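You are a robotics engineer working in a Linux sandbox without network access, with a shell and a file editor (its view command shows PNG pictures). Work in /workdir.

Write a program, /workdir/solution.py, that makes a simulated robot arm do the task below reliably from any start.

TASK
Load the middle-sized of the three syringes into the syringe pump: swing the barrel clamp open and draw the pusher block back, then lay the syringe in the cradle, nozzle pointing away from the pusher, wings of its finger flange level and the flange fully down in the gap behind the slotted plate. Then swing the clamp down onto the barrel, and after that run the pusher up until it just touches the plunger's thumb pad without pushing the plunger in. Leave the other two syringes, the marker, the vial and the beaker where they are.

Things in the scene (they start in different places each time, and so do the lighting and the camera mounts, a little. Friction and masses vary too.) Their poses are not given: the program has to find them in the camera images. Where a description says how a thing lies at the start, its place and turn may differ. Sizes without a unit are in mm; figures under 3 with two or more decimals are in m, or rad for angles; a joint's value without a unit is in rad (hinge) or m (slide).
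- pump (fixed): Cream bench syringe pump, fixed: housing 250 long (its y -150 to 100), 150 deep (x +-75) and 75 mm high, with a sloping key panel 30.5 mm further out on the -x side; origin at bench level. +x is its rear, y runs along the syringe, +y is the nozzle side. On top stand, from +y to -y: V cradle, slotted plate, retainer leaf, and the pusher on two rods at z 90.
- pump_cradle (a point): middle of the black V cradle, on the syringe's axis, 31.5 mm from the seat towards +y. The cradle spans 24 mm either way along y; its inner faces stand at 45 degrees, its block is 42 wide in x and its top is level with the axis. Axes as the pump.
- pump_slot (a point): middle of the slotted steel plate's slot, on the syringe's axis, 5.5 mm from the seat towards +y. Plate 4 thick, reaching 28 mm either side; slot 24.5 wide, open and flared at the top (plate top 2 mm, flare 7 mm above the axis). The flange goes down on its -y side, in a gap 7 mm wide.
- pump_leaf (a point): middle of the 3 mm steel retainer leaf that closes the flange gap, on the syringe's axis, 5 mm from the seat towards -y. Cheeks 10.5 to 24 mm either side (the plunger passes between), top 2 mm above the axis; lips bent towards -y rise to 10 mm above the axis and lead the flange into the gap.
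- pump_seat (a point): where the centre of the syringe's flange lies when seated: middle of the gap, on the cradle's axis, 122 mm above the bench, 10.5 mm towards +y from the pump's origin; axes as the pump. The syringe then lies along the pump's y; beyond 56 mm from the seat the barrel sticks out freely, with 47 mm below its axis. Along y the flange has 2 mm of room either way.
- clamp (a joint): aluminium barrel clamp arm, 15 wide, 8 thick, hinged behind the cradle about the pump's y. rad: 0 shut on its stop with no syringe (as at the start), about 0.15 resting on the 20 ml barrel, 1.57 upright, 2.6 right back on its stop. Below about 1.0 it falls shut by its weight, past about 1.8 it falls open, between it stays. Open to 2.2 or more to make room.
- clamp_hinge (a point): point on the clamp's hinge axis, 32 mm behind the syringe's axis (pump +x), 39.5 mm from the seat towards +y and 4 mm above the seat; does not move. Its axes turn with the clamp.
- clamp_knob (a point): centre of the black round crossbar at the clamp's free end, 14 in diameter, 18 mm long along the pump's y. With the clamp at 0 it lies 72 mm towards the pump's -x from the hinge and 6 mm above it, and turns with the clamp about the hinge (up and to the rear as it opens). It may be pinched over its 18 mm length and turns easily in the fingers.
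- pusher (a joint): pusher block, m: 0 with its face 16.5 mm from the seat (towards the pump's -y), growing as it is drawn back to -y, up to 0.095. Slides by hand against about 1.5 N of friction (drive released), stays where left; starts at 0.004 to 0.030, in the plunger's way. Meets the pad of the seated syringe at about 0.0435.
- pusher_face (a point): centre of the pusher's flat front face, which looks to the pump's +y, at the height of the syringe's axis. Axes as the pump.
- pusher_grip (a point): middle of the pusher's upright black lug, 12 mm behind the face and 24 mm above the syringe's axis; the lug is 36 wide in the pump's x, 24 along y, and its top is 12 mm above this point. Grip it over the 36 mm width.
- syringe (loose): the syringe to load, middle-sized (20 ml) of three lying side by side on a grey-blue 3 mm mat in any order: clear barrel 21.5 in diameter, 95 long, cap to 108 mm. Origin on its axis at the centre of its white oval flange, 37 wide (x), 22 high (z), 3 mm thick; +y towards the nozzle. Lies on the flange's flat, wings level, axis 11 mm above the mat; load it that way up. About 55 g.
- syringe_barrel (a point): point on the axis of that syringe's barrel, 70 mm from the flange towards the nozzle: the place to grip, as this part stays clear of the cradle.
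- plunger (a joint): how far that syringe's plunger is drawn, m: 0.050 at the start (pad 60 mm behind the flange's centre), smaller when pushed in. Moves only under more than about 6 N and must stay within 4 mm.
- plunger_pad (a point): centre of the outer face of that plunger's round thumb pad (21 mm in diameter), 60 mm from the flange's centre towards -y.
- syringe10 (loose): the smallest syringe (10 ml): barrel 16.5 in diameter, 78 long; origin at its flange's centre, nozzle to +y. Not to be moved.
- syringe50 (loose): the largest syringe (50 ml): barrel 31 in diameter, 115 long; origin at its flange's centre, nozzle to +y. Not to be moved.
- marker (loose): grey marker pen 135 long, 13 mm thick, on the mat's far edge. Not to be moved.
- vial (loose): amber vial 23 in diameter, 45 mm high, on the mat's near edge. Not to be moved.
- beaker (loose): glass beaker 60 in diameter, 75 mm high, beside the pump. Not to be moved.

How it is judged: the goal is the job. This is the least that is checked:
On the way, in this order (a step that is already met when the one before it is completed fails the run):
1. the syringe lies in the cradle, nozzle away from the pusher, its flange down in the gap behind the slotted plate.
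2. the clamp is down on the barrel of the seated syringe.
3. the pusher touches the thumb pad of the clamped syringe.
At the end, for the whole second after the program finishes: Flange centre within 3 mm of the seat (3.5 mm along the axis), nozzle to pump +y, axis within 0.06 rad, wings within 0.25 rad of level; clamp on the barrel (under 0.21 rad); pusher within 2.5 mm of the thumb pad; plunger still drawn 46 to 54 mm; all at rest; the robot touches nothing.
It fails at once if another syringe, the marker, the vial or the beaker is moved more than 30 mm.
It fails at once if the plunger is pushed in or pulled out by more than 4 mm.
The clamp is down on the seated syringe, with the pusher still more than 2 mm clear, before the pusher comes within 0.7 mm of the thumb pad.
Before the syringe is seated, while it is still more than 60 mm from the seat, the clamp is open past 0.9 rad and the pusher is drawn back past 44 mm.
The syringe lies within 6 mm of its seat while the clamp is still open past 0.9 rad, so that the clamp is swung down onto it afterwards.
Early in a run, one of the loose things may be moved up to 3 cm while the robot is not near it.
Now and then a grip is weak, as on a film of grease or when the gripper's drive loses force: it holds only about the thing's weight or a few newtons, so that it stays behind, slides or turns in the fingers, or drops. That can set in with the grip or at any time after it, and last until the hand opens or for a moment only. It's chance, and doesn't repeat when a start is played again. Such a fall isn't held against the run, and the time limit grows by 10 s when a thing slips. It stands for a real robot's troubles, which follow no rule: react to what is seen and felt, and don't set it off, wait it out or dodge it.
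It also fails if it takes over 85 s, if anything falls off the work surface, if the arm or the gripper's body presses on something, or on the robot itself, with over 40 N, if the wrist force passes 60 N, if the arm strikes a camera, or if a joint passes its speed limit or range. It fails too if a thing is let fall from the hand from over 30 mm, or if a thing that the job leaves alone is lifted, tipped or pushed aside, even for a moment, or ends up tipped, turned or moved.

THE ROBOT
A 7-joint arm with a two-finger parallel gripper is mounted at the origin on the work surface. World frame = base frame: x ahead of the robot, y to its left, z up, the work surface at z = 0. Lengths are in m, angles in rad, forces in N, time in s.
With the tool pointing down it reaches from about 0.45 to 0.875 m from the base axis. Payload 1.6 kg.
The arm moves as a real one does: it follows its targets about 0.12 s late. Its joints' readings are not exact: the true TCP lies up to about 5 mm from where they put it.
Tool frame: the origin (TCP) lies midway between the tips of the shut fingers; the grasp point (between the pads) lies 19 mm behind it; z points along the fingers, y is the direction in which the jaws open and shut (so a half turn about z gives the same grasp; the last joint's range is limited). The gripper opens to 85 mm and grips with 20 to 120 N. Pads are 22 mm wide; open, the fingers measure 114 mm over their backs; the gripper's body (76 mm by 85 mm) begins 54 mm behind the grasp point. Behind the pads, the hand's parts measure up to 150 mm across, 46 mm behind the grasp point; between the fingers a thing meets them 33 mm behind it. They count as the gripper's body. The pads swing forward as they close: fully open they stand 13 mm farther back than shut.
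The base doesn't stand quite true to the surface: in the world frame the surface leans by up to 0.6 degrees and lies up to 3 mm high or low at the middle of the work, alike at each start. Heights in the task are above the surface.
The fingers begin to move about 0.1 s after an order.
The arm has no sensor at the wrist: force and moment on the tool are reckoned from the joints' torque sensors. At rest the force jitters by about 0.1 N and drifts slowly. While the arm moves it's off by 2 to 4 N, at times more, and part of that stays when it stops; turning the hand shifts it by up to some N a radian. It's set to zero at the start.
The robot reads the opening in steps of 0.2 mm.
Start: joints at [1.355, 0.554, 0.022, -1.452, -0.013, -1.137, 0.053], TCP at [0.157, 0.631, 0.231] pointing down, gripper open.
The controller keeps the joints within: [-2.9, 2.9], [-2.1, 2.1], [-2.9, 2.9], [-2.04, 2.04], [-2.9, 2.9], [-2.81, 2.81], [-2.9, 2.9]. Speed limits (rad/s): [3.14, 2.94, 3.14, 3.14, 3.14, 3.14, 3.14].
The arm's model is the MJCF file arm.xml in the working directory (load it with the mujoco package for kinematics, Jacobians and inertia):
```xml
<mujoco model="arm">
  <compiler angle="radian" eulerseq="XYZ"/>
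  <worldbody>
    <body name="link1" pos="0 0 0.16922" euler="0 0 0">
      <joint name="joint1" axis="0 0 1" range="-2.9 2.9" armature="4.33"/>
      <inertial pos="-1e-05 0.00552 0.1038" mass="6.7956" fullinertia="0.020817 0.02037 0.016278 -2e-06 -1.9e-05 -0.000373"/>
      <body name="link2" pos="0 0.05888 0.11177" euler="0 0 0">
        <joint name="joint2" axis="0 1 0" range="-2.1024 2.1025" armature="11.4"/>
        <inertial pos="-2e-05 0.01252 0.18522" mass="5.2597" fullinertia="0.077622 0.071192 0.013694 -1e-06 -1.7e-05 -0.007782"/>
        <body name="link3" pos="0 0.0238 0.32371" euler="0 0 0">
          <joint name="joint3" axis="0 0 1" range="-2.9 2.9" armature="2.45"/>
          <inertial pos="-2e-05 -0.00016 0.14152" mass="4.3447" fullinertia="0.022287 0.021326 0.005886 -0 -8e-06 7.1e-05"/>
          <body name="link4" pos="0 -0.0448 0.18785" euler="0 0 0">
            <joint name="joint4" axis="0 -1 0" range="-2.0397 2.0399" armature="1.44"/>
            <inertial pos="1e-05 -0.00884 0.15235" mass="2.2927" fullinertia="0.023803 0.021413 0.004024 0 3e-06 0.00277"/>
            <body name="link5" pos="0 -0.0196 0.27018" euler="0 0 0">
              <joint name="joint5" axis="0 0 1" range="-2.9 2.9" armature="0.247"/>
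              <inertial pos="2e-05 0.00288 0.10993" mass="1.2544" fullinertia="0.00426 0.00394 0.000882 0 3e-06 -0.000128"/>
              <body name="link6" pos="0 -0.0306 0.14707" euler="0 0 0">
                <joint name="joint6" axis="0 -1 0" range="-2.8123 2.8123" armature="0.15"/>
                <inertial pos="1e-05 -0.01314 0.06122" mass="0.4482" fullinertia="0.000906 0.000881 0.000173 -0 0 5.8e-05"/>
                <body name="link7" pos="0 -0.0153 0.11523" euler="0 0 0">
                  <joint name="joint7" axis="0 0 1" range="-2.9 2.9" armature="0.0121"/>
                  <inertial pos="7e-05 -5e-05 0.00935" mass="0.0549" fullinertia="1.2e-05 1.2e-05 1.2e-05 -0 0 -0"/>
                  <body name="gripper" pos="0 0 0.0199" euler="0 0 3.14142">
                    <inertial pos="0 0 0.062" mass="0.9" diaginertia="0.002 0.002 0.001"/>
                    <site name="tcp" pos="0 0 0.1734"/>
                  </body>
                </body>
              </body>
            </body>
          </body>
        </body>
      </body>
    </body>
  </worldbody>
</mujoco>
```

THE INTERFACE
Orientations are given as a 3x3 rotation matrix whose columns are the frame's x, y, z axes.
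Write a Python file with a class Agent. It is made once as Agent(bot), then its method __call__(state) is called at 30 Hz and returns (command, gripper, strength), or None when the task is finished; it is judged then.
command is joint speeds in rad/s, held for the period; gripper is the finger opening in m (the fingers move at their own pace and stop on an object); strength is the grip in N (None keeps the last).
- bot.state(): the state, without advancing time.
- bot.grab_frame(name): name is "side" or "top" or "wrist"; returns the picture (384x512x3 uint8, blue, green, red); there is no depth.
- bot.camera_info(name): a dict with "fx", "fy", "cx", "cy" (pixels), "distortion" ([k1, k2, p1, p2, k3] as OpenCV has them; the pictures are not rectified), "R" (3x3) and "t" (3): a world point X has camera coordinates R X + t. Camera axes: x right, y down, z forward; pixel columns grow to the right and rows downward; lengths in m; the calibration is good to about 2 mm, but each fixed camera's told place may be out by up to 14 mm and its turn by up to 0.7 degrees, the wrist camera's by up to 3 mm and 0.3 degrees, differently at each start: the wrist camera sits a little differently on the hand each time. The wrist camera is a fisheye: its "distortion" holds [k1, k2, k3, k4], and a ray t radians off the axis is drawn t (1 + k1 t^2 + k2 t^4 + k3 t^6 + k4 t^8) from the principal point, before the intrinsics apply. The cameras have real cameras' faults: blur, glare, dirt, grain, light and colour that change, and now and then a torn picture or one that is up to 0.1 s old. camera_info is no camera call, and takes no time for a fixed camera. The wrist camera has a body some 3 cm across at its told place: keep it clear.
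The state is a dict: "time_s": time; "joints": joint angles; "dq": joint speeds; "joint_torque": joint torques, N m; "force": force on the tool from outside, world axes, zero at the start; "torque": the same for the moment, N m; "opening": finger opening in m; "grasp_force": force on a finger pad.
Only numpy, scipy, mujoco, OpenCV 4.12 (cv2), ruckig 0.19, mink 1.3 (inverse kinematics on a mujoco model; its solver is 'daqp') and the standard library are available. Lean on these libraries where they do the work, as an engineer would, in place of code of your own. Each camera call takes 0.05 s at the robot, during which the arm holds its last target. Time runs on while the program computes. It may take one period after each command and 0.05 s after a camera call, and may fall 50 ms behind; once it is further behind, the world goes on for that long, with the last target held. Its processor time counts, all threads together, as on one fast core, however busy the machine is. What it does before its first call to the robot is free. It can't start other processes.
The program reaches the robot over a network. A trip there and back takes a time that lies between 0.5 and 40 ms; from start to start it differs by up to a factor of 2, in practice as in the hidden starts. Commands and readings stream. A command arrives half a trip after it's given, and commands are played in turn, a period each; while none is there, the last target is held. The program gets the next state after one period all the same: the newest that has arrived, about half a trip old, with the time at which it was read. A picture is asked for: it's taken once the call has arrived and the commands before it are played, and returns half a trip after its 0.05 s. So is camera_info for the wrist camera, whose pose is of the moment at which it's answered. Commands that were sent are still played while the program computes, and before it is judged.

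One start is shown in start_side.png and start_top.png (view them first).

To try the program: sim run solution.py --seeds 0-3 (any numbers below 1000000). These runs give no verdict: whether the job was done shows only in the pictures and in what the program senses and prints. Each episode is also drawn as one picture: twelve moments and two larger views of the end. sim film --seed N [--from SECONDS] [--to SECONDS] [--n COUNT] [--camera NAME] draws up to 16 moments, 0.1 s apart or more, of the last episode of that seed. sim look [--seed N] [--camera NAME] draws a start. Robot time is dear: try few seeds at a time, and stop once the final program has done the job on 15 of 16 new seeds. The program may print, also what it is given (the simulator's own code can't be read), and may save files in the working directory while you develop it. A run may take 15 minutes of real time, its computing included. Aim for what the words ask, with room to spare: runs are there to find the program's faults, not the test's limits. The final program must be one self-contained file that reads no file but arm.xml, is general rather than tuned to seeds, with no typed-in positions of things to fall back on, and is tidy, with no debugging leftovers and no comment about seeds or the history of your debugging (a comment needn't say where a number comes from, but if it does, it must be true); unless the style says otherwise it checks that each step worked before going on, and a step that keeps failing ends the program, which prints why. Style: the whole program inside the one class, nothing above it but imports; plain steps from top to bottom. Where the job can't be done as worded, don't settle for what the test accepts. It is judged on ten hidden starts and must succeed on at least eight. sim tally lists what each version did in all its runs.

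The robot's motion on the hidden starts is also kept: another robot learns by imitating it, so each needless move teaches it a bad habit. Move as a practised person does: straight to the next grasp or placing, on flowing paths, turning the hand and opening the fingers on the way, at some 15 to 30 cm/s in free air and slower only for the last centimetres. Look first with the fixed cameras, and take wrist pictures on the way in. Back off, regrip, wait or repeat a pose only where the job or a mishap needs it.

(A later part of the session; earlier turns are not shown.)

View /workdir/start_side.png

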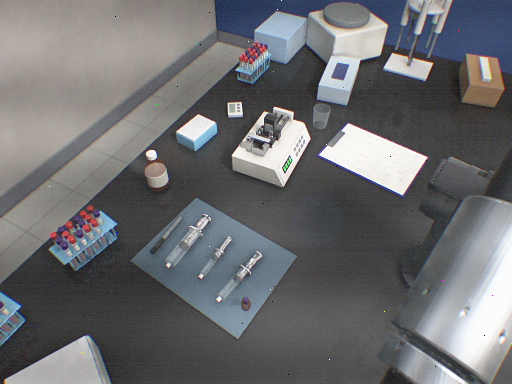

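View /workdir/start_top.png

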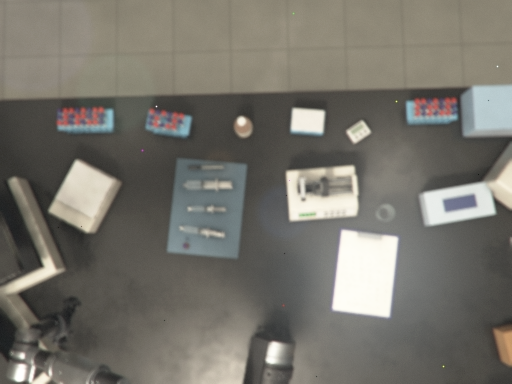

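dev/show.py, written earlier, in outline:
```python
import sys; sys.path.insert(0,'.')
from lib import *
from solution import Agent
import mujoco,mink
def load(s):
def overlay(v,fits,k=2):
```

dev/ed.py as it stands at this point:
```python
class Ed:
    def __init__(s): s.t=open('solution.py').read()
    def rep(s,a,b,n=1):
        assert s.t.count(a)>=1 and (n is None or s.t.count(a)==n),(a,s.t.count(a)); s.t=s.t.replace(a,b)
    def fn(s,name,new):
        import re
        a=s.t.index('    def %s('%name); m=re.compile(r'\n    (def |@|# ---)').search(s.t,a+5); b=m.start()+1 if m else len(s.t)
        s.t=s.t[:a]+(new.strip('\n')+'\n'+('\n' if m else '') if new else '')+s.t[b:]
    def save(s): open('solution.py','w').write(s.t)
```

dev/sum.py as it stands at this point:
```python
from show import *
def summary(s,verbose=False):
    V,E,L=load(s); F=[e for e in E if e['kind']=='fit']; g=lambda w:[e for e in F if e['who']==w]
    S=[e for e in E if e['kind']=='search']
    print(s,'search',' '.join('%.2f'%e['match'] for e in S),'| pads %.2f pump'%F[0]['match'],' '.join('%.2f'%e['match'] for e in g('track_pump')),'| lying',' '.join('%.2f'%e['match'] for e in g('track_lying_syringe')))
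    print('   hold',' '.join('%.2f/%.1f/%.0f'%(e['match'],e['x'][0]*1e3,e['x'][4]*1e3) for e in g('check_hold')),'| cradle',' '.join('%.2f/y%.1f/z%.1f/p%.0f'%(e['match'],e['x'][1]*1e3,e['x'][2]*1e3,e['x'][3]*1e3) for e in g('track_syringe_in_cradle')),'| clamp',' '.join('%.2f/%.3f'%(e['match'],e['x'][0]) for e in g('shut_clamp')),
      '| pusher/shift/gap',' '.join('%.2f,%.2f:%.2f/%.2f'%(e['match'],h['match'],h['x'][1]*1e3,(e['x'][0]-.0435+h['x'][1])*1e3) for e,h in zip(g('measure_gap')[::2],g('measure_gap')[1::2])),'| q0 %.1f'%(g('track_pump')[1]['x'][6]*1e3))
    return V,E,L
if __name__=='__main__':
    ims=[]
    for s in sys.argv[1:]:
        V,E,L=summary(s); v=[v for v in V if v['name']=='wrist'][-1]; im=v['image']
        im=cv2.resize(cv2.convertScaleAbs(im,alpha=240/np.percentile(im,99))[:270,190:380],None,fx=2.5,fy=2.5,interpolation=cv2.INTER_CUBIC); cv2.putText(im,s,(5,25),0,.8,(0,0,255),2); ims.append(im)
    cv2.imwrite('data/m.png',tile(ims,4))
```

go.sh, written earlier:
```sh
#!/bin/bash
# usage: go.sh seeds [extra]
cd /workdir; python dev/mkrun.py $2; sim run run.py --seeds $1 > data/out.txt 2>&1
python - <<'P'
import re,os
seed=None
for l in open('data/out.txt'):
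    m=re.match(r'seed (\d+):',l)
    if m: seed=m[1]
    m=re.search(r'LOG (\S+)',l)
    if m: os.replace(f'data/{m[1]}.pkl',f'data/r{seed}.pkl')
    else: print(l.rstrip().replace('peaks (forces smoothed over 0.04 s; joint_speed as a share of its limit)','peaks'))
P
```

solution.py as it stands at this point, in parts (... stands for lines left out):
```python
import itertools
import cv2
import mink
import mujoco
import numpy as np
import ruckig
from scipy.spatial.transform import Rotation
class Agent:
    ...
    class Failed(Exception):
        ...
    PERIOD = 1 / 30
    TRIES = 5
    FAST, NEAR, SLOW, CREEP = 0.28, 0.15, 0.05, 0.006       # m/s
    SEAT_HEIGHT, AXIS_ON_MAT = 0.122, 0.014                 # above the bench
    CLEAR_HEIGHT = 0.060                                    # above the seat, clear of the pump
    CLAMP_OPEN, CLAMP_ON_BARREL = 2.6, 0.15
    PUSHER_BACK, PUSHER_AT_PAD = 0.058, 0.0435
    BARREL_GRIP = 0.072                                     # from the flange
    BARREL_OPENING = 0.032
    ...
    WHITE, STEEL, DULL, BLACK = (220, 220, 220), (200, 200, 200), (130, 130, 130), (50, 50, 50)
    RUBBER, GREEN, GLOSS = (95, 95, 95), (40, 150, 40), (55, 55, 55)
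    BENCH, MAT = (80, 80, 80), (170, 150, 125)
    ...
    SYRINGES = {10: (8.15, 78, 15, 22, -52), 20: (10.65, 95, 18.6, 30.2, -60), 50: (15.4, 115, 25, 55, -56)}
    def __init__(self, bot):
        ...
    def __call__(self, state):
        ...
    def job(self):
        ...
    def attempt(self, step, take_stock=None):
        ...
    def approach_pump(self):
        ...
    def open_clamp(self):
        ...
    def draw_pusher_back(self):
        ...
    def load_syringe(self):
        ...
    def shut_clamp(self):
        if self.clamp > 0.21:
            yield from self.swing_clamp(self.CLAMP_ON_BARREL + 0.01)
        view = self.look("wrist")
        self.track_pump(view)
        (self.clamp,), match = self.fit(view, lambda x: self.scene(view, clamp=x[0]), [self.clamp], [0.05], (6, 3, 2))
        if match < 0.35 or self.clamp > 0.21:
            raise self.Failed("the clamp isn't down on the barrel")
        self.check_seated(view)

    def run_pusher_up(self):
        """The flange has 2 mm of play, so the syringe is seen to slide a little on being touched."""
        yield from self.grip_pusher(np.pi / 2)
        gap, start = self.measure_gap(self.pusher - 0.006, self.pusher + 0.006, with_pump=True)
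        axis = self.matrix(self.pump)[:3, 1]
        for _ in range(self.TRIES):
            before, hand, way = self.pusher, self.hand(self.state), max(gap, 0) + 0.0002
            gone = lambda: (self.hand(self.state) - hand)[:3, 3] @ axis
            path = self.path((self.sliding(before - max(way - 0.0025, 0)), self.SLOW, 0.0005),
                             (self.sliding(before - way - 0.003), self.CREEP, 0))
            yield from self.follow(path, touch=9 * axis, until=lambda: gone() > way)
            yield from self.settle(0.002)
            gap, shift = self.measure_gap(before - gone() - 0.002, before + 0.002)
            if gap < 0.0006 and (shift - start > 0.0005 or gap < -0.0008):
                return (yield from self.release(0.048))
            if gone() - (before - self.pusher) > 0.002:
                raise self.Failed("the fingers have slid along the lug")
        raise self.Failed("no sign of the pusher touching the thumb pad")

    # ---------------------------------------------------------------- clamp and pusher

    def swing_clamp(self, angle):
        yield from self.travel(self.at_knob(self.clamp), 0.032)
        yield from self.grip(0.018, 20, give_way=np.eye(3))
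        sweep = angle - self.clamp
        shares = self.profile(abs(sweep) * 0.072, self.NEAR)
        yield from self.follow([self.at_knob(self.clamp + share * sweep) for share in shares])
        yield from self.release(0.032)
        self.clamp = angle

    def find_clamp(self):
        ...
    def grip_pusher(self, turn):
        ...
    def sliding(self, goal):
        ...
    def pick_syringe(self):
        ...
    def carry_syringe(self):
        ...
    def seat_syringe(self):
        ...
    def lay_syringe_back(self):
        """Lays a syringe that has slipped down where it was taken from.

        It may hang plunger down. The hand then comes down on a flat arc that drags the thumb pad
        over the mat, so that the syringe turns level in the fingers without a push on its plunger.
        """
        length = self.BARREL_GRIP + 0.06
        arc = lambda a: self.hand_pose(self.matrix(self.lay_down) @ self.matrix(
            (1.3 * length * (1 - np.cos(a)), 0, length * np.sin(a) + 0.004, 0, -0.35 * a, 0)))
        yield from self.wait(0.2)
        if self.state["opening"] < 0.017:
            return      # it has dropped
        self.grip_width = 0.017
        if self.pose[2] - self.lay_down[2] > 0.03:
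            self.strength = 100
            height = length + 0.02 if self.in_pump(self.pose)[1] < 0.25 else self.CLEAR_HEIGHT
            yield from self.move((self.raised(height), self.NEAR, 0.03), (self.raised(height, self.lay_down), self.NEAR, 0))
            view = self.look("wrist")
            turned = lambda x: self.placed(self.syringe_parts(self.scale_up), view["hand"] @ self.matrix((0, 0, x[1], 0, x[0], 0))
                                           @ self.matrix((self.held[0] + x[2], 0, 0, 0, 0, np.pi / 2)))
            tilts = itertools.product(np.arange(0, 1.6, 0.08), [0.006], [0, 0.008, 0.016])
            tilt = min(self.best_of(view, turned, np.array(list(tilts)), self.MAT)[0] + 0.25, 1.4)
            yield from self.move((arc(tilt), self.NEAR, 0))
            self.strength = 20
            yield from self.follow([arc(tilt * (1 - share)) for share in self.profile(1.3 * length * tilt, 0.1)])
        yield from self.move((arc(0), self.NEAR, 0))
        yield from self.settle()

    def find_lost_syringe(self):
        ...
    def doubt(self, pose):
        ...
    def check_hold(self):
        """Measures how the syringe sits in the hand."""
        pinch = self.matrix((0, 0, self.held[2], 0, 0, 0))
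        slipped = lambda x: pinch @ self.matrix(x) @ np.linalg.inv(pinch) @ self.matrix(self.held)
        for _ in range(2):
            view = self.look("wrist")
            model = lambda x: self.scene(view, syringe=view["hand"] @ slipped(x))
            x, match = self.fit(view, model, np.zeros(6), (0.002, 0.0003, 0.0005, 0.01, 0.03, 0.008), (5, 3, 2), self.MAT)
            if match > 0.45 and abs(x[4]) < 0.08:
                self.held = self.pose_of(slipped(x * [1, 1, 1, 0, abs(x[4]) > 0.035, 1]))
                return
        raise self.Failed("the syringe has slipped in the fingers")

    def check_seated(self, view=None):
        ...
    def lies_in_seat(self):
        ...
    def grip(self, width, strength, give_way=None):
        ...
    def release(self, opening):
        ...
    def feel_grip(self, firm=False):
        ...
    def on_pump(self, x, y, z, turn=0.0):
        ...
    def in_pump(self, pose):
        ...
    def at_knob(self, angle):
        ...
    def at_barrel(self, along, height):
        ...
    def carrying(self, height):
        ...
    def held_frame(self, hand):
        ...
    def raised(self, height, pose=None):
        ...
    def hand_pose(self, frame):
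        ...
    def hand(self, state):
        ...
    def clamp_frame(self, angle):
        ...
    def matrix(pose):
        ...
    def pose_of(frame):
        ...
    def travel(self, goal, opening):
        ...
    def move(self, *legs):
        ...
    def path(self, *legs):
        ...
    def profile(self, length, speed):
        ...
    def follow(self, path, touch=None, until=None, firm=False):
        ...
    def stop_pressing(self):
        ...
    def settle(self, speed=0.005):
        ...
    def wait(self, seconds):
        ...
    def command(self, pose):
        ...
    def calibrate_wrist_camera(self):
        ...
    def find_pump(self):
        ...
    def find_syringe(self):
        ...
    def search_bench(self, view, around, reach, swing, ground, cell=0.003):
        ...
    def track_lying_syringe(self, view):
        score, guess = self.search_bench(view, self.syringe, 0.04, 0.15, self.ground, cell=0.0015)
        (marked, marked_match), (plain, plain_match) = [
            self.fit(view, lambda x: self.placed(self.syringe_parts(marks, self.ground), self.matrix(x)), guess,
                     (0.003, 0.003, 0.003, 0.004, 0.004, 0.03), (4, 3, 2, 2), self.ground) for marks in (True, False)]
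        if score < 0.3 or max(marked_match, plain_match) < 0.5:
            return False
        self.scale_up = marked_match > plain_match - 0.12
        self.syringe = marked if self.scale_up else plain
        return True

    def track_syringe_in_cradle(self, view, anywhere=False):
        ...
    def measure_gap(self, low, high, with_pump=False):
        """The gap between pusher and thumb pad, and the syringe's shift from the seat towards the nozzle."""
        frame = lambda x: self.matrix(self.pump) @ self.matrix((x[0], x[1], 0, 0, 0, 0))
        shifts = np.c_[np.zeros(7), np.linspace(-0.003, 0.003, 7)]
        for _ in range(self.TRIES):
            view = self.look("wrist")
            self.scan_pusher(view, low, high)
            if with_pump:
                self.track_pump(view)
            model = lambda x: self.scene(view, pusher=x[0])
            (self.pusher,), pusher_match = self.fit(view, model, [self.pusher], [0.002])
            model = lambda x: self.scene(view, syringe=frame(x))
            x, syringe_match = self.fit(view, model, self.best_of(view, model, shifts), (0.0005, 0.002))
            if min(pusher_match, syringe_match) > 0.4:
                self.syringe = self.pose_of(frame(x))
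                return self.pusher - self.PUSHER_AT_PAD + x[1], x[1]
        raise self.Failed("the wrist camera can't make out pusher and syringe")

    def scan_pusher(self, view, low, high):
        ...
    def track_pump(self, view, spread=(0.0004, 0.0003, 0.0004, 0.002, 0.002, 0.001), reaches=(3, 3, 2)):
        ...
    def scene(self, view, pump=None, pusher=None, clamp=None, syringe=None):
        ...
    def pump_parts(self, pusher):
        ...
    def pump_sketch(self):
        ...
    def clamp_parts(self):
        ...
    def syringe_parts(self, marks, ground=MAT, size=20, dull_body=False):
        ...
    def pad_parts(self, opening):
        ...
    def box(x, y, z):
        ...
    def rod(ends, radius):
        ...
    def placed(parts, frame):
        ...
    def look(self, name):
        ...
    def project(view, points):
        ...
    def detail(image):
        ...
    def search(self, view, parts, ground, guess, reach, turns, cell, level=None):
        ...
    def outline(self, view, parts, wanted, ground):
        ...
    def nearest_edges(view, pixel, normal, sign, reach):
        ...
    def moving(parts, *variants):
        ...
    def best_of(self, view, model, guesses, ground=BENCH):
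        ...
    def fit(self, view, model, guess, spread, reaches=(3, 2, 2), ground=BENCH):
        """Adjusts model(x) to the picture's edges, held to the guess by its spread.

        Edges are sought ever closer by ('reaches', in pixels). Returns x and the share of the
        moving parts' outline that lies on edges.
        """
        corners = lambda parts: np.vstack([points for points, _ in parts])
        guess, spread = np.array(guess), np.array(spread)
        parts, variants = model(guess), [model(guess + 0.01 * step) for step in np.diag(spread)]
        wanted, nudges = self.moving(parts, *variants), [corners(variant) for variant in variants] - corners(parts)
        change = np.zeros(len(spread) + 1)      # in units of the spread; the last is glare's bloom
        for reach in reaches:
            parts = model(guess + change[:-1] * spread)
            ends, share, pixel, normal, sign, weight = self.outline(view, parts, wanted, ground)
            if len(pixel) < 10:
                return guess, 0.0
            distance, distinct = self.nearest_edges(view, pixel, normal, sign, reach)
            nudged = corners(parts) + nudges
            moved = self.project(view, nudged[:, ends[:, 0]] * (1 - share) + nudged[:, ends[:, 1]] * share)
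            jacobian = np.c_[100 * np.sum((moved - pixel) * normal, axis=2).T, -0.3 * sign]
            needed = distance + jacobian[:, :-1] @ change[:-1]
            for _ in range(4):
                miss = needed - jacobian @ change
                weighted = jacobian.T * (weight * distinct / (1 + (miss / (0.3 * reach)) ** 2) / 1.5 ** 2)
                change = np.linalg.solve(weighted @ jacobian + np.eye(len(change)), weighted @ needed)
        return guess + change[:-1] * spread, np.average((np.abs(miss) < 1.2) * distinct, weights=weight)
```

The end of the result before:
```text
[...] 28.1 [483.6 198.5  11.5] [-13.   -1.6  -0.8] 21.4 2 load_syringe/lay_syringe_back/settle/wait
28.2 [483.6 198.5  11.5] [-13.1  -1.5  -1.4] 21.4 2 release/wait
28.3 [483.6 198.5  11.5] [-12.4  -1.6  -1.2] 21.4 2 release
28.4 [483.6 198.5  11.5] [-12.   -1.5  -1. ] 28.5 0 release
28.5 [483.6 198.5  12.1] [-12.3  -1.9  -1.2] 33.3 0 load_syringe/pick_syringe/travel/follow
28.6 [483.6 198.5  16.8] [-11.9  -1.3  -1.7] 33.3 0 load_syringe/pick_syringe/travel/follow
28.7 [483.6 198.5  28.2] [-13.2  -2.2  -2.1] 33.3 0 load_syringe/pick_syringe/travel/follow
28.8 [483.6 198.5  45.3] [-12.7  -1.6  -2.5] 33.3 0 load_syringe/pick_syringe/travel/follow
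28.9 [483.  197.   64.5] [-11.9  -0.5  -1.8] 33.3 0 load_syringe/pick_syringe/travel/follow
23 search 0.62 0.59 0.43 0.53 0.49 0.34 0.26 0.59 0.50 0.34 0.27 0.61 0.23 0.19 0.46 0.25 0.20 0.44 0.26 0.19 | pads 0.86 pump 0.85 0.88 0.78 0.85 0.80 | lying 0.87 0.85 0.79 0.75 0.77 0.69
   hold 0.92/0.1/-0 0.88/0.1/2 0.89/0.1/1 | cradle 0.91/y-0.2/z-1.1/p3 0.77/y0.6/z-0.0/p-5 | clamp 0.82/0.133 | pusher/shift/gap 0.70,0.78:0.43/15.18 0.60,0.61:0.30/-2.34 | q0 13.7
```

```bash
cd /workdir && cat > dev/t10.py <<'E'
from show import *
import collections
R=collections.defaultdict(list)
for s in [4,5,6,7,8,20,21,22,23,24]:
    V,E,L=load(s)
    for e in E:
        if e['kind']!='fit': continue
        v=V[e['i']]; _,_,px,n,sg,w=A.outline(v,e['parts'],e['wanted'],e['ground'])
        if len(px)<10: continue
        d,q=A.nearest_edges(v,px,n,sg,2); h2=25*q/(1-q)
        d2,q2=A.nearest_edges(v,px+n*6+[3,3],n,sg,2); g2=25*q2/(1-q2)
        m=lambda d,h,c:np.average((abs(d)<1.2)*h/(h+c*c),weights=w)
        R[e['who']].append((m(d,h2,5),m(d,h2,2.5),m(d2,g2,5),m(d2,g2,2.5),s,e['i']))
for k,r in R.items():
    r.sort(); print(k,'| off-pose max %.2f %.2f'%(max(x[2] for x in r),max(x[3] for x in r)),' '.join('%.2f/%.2f(%d:%d)'%(x[0],x[1],x[4],x[5]) for x in r[:22 if 'lying' in k else 6]))
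E
python dev/t10.py; cat dev/t6.py; for s in 5 7 8 22; do python dev/t6.py $s | tr ' ' '\n' | awk 'NR%2==0' | tr '\n' ' '; echo; echo; done
```

```text
from show import *
for s in sys.argv[1:]:
    V,E,L=load(s)
    ax=A.matrix(V[-1]['mem']['pump'])[:3,1]; o=V[-1]['mem']['pump'][:3]
    print(' '.join('%.2f:%.1f/%.1f:%.1f'%(st['time_s'],(p[:3]-o)@ax*1000,(A.hand(st)[:3,3]-o)@ax*1000,st['force']@ax) for st,p,_,n in L if n.startswith('run_pusher_up') and 'grip_p' not in n))
28.07:-93.6/-94.0:0.8 28.14:-92.2/-94.0:0.9 28.21:-89.4/-94.0:0.5 28.27:-86.1/-94.0:-2.2 28.34:-82.7/-92.8:-3.3 28.41:-79.2/-90.0:-3.5 28.48:-75.5/-86.7:-3.2 28.54:-72.9/-83.2:-3.1 28.61:-71.9/-79.7:-2.3 28.68:-71.3/-76.8:-3.0 28.74:-70.8/-75.0:-3.2 28.81:-70.6/-73.9:-4.4 28.88:-70.6/-73.2:-4.3 28.94:-70.6/-72.9:-3.9 29.19:-70.4/-72.9:-4.0 29.26:-69.9/-72.9:-4.1 29.32:-69.4/-72.8:-4.0 29.39:-68.9/-72.4:-4.3 29.46:-68.7/-71.9:-5.5 29.52:-68.7/-71.3:-6.0 29.59:-68.7/-70.8:-5.7 29.80:-68.7/-69.8:-5.8 29.87:-68.7/-69.8:-6.0 29.93:-68.7/-69.6:-3.4 

28.27:-87.4/-87.7:0.8 28.33:-86.0/-87.7:0.9 28.40:-83.1/-87.7:0.7 28.47:-79.8/-87.6:-2.6 28.53:-76.5/-86.5:-1.6 28.60:-73.0/-83.8:-1.6 28.67:-69.2/-80.5:-2.2 28.73:-66.2/-77.0:-2.1 28.80:-64.8/-73.3:-1.7 28.87:-64.2/-70.0:-2.3 28.93:-63.7/-67.6:-2.4 29.00:-63.5/-66.3:-2.7 29.07:-63.5/-65.5:-1.9 29.13:-63.5/-65.2:-1.6 29.43:-63.3/-65.1:-2.4 29.50:-62.8/-65.2:-2.2 29.57:-62.3/-65.1:-3.6 29.63:-62.1/-64.8:-3.5 29.70:-62.1/-64.4:-3.4 29.77:-62.1/-64.0:-3.9 29.99:-62.1/-63.6:-3.7 30.06:-62.1/-63.6:-3.8 30.12:-62.1/-63.4:-0.2 

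25.81:-87.5/-88.2:1.6 25.88:-86.1/-88.2:1.5 25.94:-83.2/-88.1:0.8 26.01:-79.7/-87.9:-2.0 26.07:-76.0/-86.2:-3.1 26.14:-73.5/-83.1:-2.2 26.21:-72.4/-79.7:-2.7 26.27:-71.9/-76.8:-2.8 26.34:-71.4/-75.0:-2.8 26.41:-71.2/-74.0:-2.5 26.48:-71.2/-73.4:-2.6 26.54:-71.2/-73.2:-2.3 26.79:-71.0/-73.1:-2.5 26.86:-70.5/-73.1:-2.3 26.93:-70.0/-73.0:-2.9 26.99:-69.8/-72.7:-4.7 27.06:-69.8/-72.3:-4.3 27.12:-69.8/-72.1:-4.4 27.34:-69.8/-71.7:-3.9 27.41:-69.8/-71.8:-4.1 27.48:-69.8/-71.6:-0.9 

35.28:-87.1/-87.8:1.0 35.35:-85.7/-87.8:1.1 35.42:-82.9/-87.8:0.3 35.48:-79.5/-87.7:-2.8 35.55:-76.3/-86.2:-3.2 35.62:-74.0/-83.4:-3.7 35.68:-73.2/-80.2:-2.8 35.75:-72.7/-77.6:-2.2 35.82:-72.3/-76.1:-2.8 35.88:-71.9/-75.2:-3.3 35.95:-71.5/-74.6:-2.4 36.02:-71.1/-74.2:-2.4 36.08:-70.7/-73.8:-3.6 36.15:-70.3/-73.4:-2.8 36.22:-69.9/-73.0:-2.8 36.28:-69.5/-72.6:-3.6 36.35:-69.1/-72.3:-5.3 36.42:-68.9/-72.1:-5.3 36.48:-68.9/-71.7:-4.9 36.55:-68.9/-71.5:-4.7 36.62:-68.9/-71.4:-4.9 36.88:-68.9/-71.3:-5.1 36.95:-68.9/-71.2:-5.2 37.02:-68.9/-71.0:0.2 

Traceback (most recent call last):
  File "/workdir/dev/t10.py", line 8, in <module>
    v=V[e['i']]; _,_,px,n,sg,w=A.outline(v,e['parts'],e['wanted'],e['ground'])
                               ~~~~~~~~~^^^^^^^^^^^^^^^^^^^^^^^^^^^^^^^^^^^^^^
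  File "/workdir/solution.py", line 838, in outline
    brightness = np.array([ground[2]] + [shade[2] for _, shade in parts])
                           ~~~~~~^^^
TypeError: 'NoneType' object is not subscriptable
```

```bash
cd /workdir && sed -i "s/e\['wanted'\],e\['ground'\])/e['wanted'],e['ground'] or A.BENCH)/" dev/t10.py && python dev/t10.py; python dev/show.py 24 >/dev/null
```

View /workdir/data/m.png

```text
calibrate_wrist_camera | off-pose max 0.09 0.18 0.46/0.54(5:0) 0.51/0.60(8:0) 0.54/0.60(7:0) 0.56/0.62(6:0) 0.60/0.65(4:0) 0.78/0.87(22:0)
track_pump | off-pose max 0.20 0.25 0.66/0.72(21:5) 0.68/0.71(7:13) 0.69/0.76(6:5) 0.70/0.75(7:6) 0.72/0.75(20:4) 0.74/0.79(5:5)
track_lying_syringe | off-pose max 0.21 0.26 0.03/0.04(21:12) 0.03/0.04(21:13) 0.05/0.05(21:13) 0.05/0.06(21:12) 0.40/0.55(24:18) 0.40/0.56(24:13) 0.41/0.55(24:13) 0.41/0.49(21:16) 0.43/0.58(24:14) 0.43/0.50(21:17) 0.43/0.60(24:9) 0.43/0.57(24:18) 0.43/0.51(21:18) 0.44/0.60(24:8) 0.44/0.59(24:9) 0.45/0.59(24:14) 0.45/0.58(24:19) 0.46/0.61(24:19) 0.46/0.61(24:8) 0.50/0.57(21:16) 0.50/0.57(21:17) 0.52/0.59(21:18)
check_hold | off-pose max 0.07 0.12 0.18/0.22(21:10) 0.18/0.22(21:9) 0.82/0.86(5:10) 0.82/0.86(20:12) 0.82/0.88(8:9) 0.83/0.89(6:9)
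track_syringe_in_cradle | off-pose max 0.13 0.18 0.19/0.23(22:9) 0.75/0.79(5:12) 0.76/0.79(23:15) 0.78/0.82(8:11) 0.79/0.84(6:11) 0.79/0.82(20:14)
shut_clamp | off-pose max 0.24 0.28 0.72/0.75(20:14) 0.80/0.84(7:12) 0.82/0.88(23:15) 0.82/0.88(22:17) 0.86/0.88(4:14) 0.87/0.89(8:11)
syringe_shift | off-pose max 0.16 0.23 0.65/0.70(4:19) 0.70/0.75(4:18) 0.76/0.81(4:16) 0.85/0.90(4:17) 0.85/0.89(4:15)
run_pusher_up | off-pose max 0.04 0.09 0.79/0.84(4:19) 0.79/0.85(4:18) 0.80/0.86(4:16)
measure_gap | off-pose max 0.34 0.41 0.60/0.66(23:17) 0.61/0.65(23:17) 0.69/0.76(7:14) 0.69/0.73(6:12) 0.70/0.76(6:13) 0.70/0.78(7:15)
find_clamp | off-pose max 0.01 0.04 0.99/1.00(24:5)
```

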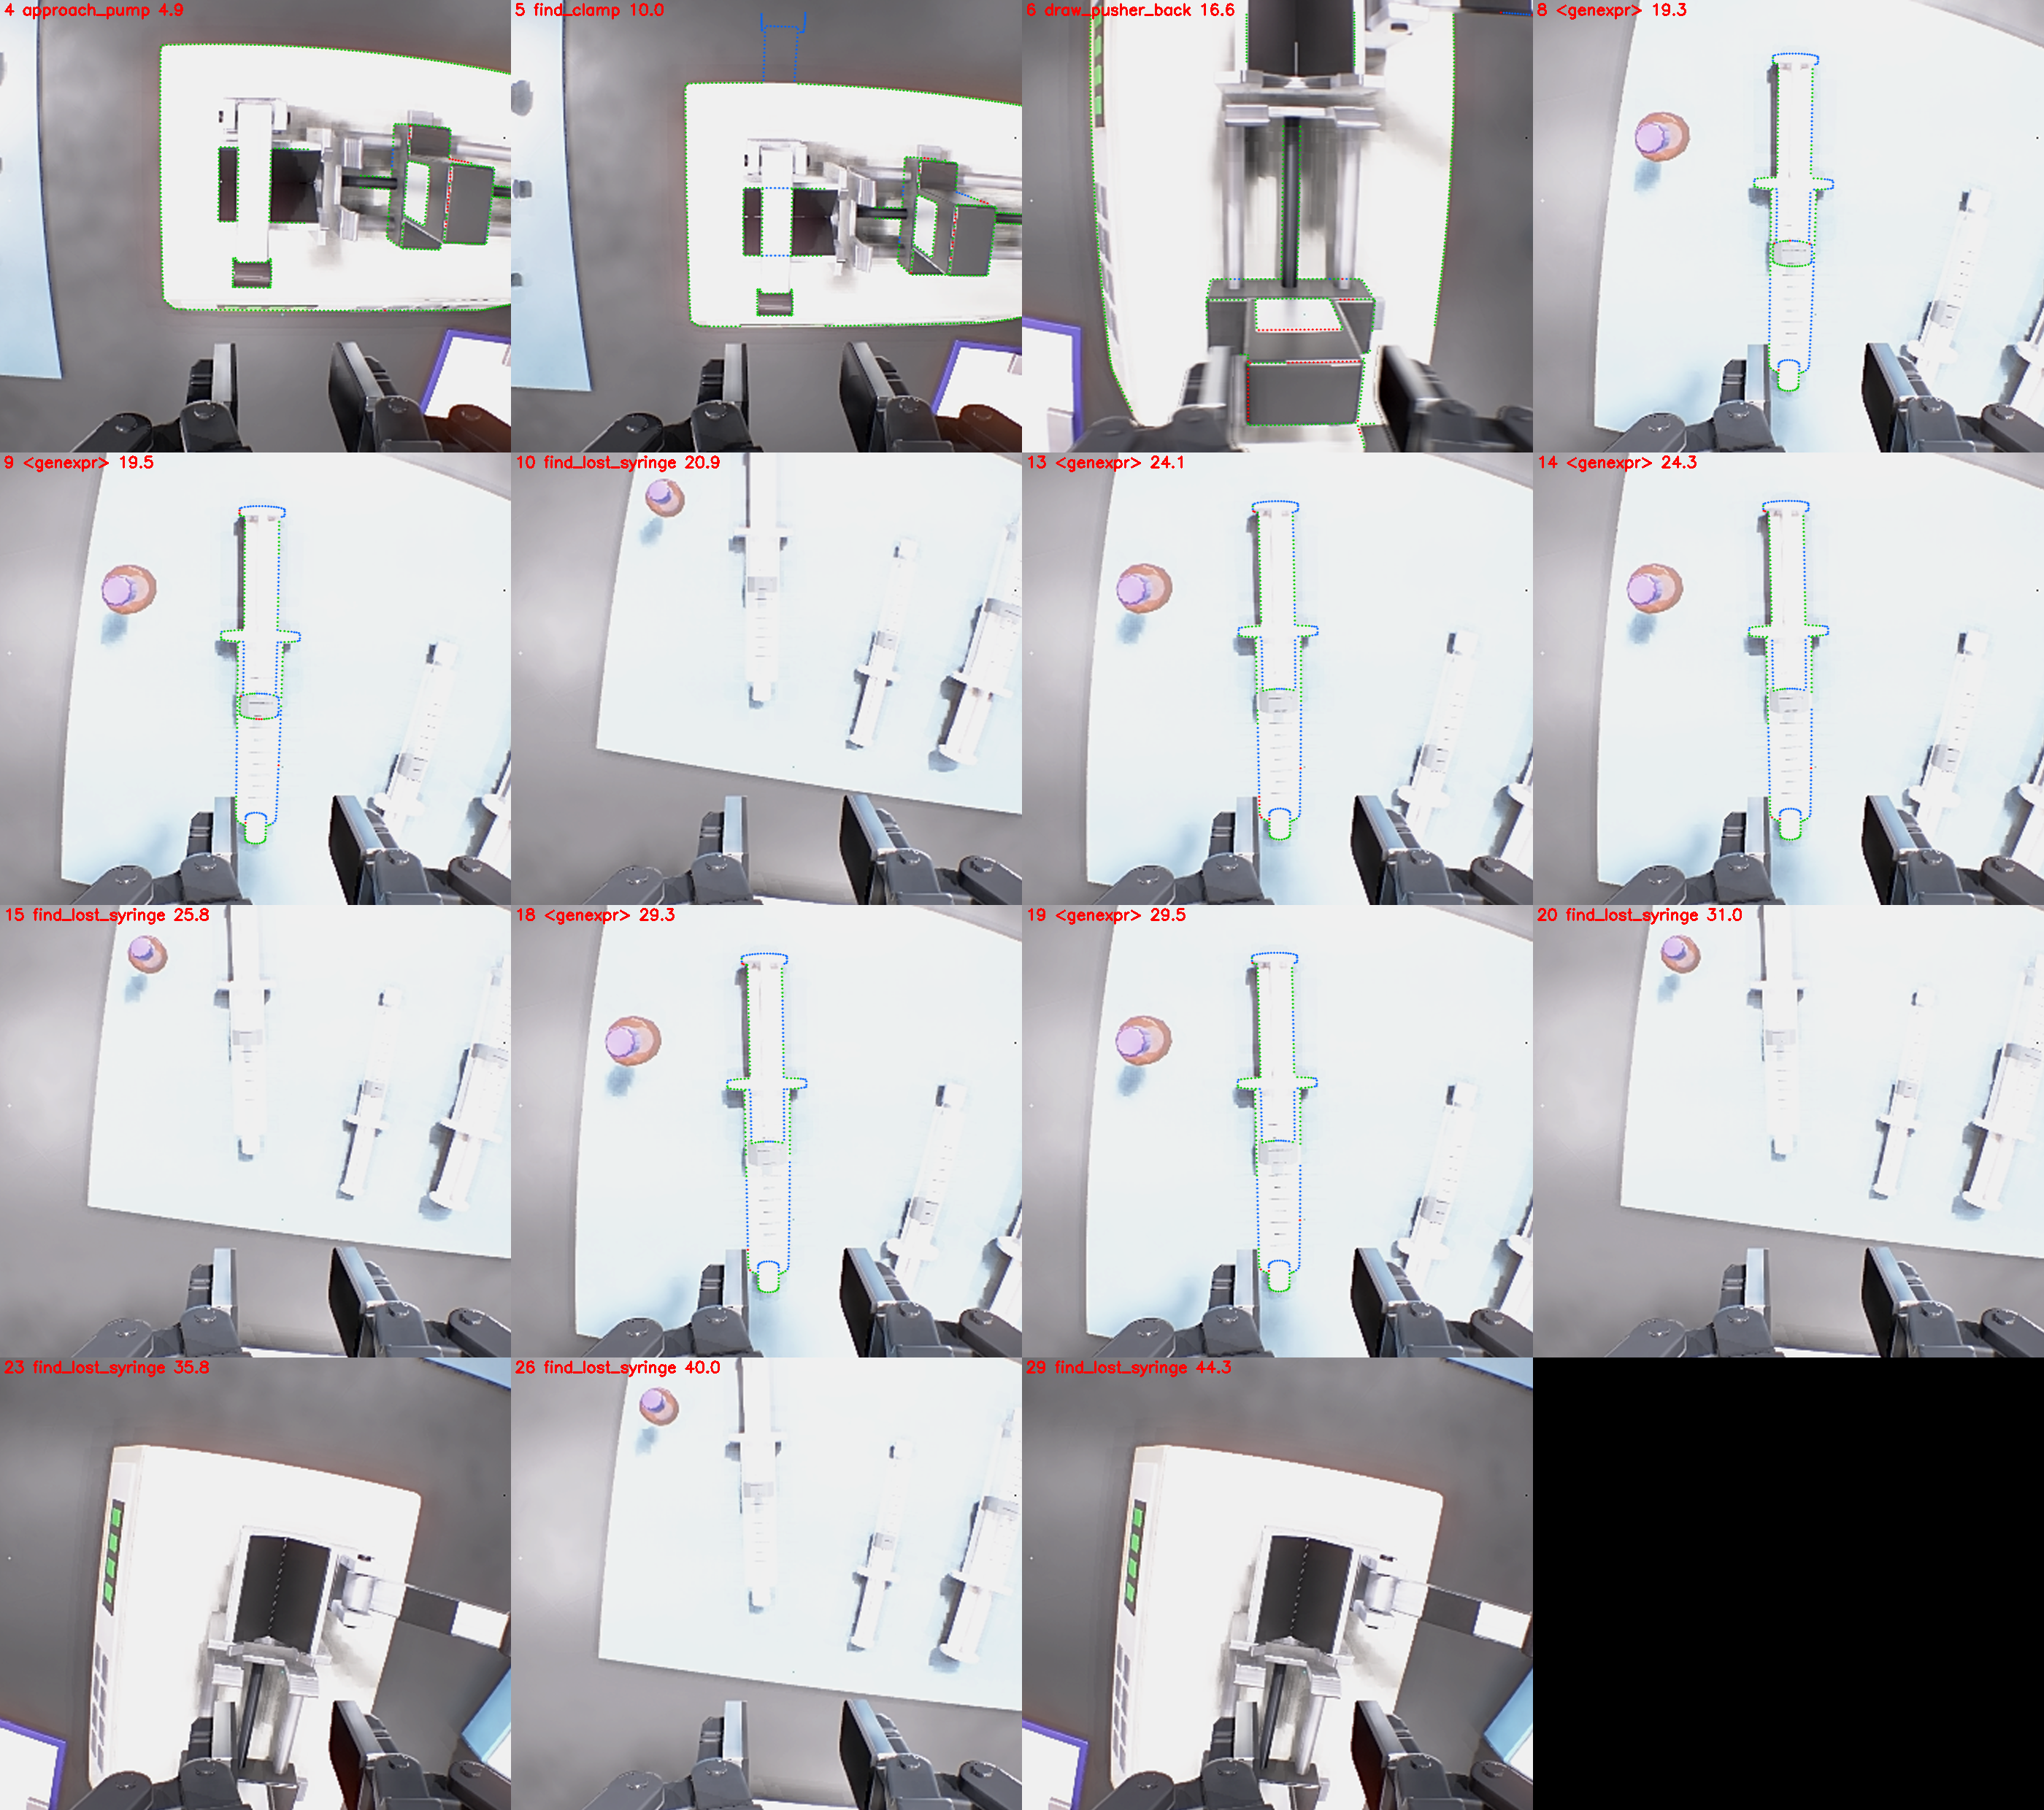

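```bash
cd /workdir && cat > dev/e7.py <<'E'
import sys; sys.path.insert(0,'dev')
from ed import Ed
e=Ed()
e.rep('''        return guess + change[:-1] * spread, np.average((np.abs(miss) < 1.2) * distinct, weights=weight)''',
'''        on_edge = (np.abs(miss) < 1.2) * np.minimum(3 * distinct, 1)        # glare leaves edges faint
        return guess + change[:-1] * spread, np.average(on_edge, weights=weight)''')
e.rep("max(marked_match, plain_match) < 0.5:","max(marked_match, plain_match) < 0.4:")
e.rep("if match > 0.45 and abs(x[4])","if match > 0.42 and abs(x[4])")
e.rep("min(pusher_match, syringe_match) > 0.4:","min(pusher_match, syringe_match) > 0.45:")
e.rep("if match < 0.35 or self.clamp > 0.21","if match < 0.45 or self.clamp > 0.21")
e.rep('''            self.strength = 100
''','')
e.rep('''            self.strength = 20
            yield from self.follow([arc''','''            yield from self.follow([arc''')
e.fn('run_pusher_up','''
    def run_pusher_up(self):
        """The flange has 2 mm of play, so the syringe is seen to slide a little on being touched."""
        yield from self.grip_pusher(np.pi / 2)
        gap, start = self.measure_gap(self.pusher - 0.006, self.pusher + 0.006, with_pump=True)
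        axis = self.matrix(self.pump)[:3, 1]
        for _ in range(self.TRIES):
            before, hand, way = self.pusher, self.hand(self.state), max(gap, 0) + 0.0003
            gone = lambda: (self.hand(self.state) - hand)[:3, 3] @ axis
            # Friction in its joints keeps the arm some 3 mm behind its target until that stops.
            near, stop, beyond = (self.sliding(before - max(way + more, 0)) for more in (-0.0025, 0.0015, 0.004))
            path = self.path((near, self.SLOW, 0.0005), (beyond, self.CREEP, 0))
            yield from self.follow(path, touch=9 * axis, until=lambda: gone() > way)
            if (self.pose - stop)[:3] @ axis > 0:
                yield self.command(stop)
            yield from self.settle(0.002)
            gap, shift = self.measure_gap(before - gone() - 0.002, before + 0.002)
            slid, at_plate = shift - start > 0.0005, shift > 0.0012 and gap < -0.0003
            if gap < 0.0006 and (slid or at_plate):
                return (yield from self.release(0.048))
            if gone() - (before - self.pusher) > 0.002:
                raise self.Failed("the fingers have slid along the lug")
            if gap < -0.0035:
                break
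        raise self.Failed("no sign of the pusher touching the thumb pad")
''')
e.rep('''        axis = self.matrix(self.pump)[:3, 1]
        for _ in range(self.TRIES):
            before, hand, way''','''        axis = self.matrix(self.pump)[:3, 1]
        for _ in range(self.TRIES):
            if gap < -0.0035:
                break       # going on could drive the plunger in
            before, hand, way''')
e.rep('''            if gap < -0.0035:
                break
        raise''','''        raise''')
e.save()
E
python dev/e7.py; dev/go.sh 24-27; python dev/sum.py 24 25 26 27; for s in 24 25 26 27; do python dev/t6.py $s | tr ' ' '\n' | awk 'NR%2==0' | tail -n 14 | tr '\n' ' '; echo; echo; done
```

View /workdir/data/m.png

```text
seed 24: ran (30.4 s, 1.39 s of it while the program computed)
  peaks: {'wrist_N': 16.97, 'joint_speed': 0.68}
  printed:
    Done: the syringe is seated and clamped, and the pusher touches its thumb pad.
seed 25: ran (35.82 s, 3.31 s of it while the program computed)
  peaks: {'wrist_N': 16.68, 'joint_speed': 0.83}
  printed:
    14.6 s, load syringe: the 20 ml syringe isn't where it seemed to be.
    Done: the syringe is seated and clamped, and the pusher touches its thumb pad.
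seed 26: ran (30.48 s, 1.53 s of it while the program computed)
  peaks: {'wrist_N': 9.98, 'joint_speed': 0.68}
  printed:
    Done: the syringe is seated and clamped, and the pusher touches its thumb pad.
seed 27: ran (31.2 s, 1.68 s of it while the program computed)
  peaks: {'wrist_N': 13.92, 'joint_speed': 0.68}
  printed:
    Done: the syringe is seated and clamped, and the pusher touches its thumb pad.
seed 24 drawn, picture: /workdir/pics/film_37_24.png
seed 25 drawn, picture: /workdir/pics/film_37_25.png
seed 26 drawn, picture: /workdir/pics/film_37_26.png
seed 27 drawn, picture: /workdir/pics/film_37_27.png
4 run
24 search 0.58 0.59 0.49 0.58 0.74 0.43 0.25 0.58 0.75 0.44 0.26 0.46 0.24 0.15 | pads 0.87 pump 0.82 0.96 0.84 0.93 0.93 | lying 0.67 0.64
   hold 0.72/0.1/-6 0.94/-0.2/5 | cradle 0.96/y-0.5/z-0.8/p2 0.86/y0.4/z0.0/p-3 | clamp 0.74/0.158 | pusher/shift/gap 0.86,0.80:-0.21/15.97 0.83,0.82:0.46/-0.16 | q0 25.0
25 search 0.58 0.55 0.38 0.58 0.36 0.63 0.13 0.32 0.12 0.49 0.15 0.36 0.13 0.35 0.15 0.35 0.15 0.44 0.15 0.29 0.14 0.54 0.35 0.60 0.12 0.41 0.15 0.48 0.15 0.28 0.14 0.20 0.14 0.24 0.49 0.15 0.28 0.12 0.23 0.12 0.20 0.10 0.24 0.11 0.13 0.08 0.13 0.09 0.11 0.08 0.23 0.48 0.14 0.28 0.11 0.23 0.12 0.20 0.10 0.24 0.11 0.13 0.08 0.11 0.08 0.37 0.40 0.30 0.25 0.21 0.38 0.62 0.17 0.28 0.26 0.53 0.40 0.30 0.60 0.28 0.15 | pads 0.93 pump 0.83 0.93 0.88 0.90 0.91 | lying 0.34 0.42 0.19 0.16 0.93 0.94
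   hold 0.94/-0.2/-10 0.94/-0.0/-8 | cradle 0.95/y-0.4/z0.2/p2 0.84/y0.6/z-0.1/p-4 | clamp 0.80/0.149 | pusher/shift/gap 0.78,0.90:0.32/15.79 0.74,0.66:0.30/-0.64 0.75,0.67:1.05/-0.61 | q0 8.5
26 search 0.75 0.73 0.59 0.59 0.66 0.44 0.36 0.58 0.70 0.47 0.37 0.60 0.21 0.26 | pads 0.92 pump 0.93 0.97 0.84 0.91 0.92 | lying 0.99 0.98
   hold 0.92/0.0/-3 0.92/-0.7/23 | cradle 0.88/y-1.1/z-0.5/p7 0.84/y-1.4/z0.4/p-4 | clamp 0.93/0.147 | pusher/shift/gap 0.80,0.89:-1.48/15.12 0.78,0.75:-0.78/-0.10 | q0 21.9
27 search 0.63 0.60 0.39 0.52 0.49 0.35 0.18 0.56 0.48 0.35 0.19 0.59 0.26 0.18 | pads 0.87 pump 0.76 0.94 0.79 0.88 0.92 | lying 0.98 0.97
   hold 0.95/-0.1/-4 0.94/-0.6/21 | cradle 0.93/y-0.6/z-1.8/p14 0.81/y-0.1/z0.3/p-3 | clamp 0.89/0.142 | pusher/shift/gap 0.82,0.67:-0.03/15.86 0.82,0.71:0.26/-0.39 0.82,0.72:1.51/-0.29 | q0 28.4
27.25:-69.7/-73.1:-2.5 27.32:-69.3/-72.7:-2.3 27.38:-68.9/-72.4:-2.3 27.45:-68.5/-71.9:-2.7 27.52:-68.1/-71.6:-3.2 27.58:-67.7/-71.2:-3.3 27.65:-67.3/-70.8:-4.2 27.72:-66.9/-70.5:-4.5 27.78:-68.9/-70.2:-4.0 27.85:-68.9/-70.0:-2.8 27.92:-68.9/-70.0:-3.1 28.18:-68.9/-70.0:-3.2 28.25:-68.9/-70.0:-3.0 28.32:-68.9/-70.2:-0.2 

32.59:-68.8/-70.1:-3.8 32.66:-68.8/-70.1:-3.3 32.90:-68.6/-70.1:-3.5 32.97:-68.2/-70.1:-3.4 33.03:-67.8/-70.1:-3.5 33.10:-67.4/-70.1:-3.5 33.17:-67.0/-70.1:-3.6 33.23:-66.6/-69.9:-4.1 33.30:-67.0/-69.6:-4.0 33.37:-67.0/-69.3:-4.3 33.43:-67.0/-69.3:-4.4 33.64:-67.0/-69.3:-4.5 33.71:-67.0/-69.3:-4.5 33.77:-67.0/-69.4:-1.6 

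27.36:-72.0/-75.5:-0.7 27.43:-71.6/-75.1:-0.4 27.49:-71.2/-74.7:-1.0 27.56:-70.8/-74.3:-0.2 27.62:-70.4/-73.9:-0.4 27.69:-70.0/-73.5:-0.5 27.76:-69.6/-73.2:-2.5 27.82:-69.2/-73.0:-2.3 27.89:-70.6/-72.6:-2.4 27.96:-70.6/-72.5:-1.5 28.02:-70.6/-72.5:-1.8 28.31:-70.6/-72.4:-2.9 28.38:-70.6/-72.4:-2.9 28.44:-70.6/-71.4:-0.0 

27.88:-69.2/-71.9:-0.1 27.94:-69.9/-71.6:-1.3 28.01:-69.9/-71.3:-1.3 28.07:-69.9/-71.3:-0.9 28.35:-69.8/-71.2:-0.5 28.42:-69.4/-71.2:-0.5 28.48:-69.0/-71.2:-1.7 28.55:-68.6/-71.0:-1.5 28.62:-68.6/-70.7:-1.4 28.68:-68.6/-70.3:-1.3 28.75:-68.6/-70.1:-1.5 28.98:-68.6/-70.1:-1.6 29.05:-68.6/-70.0:-1.7 29.12:-68.6/-70.0:1.1
```

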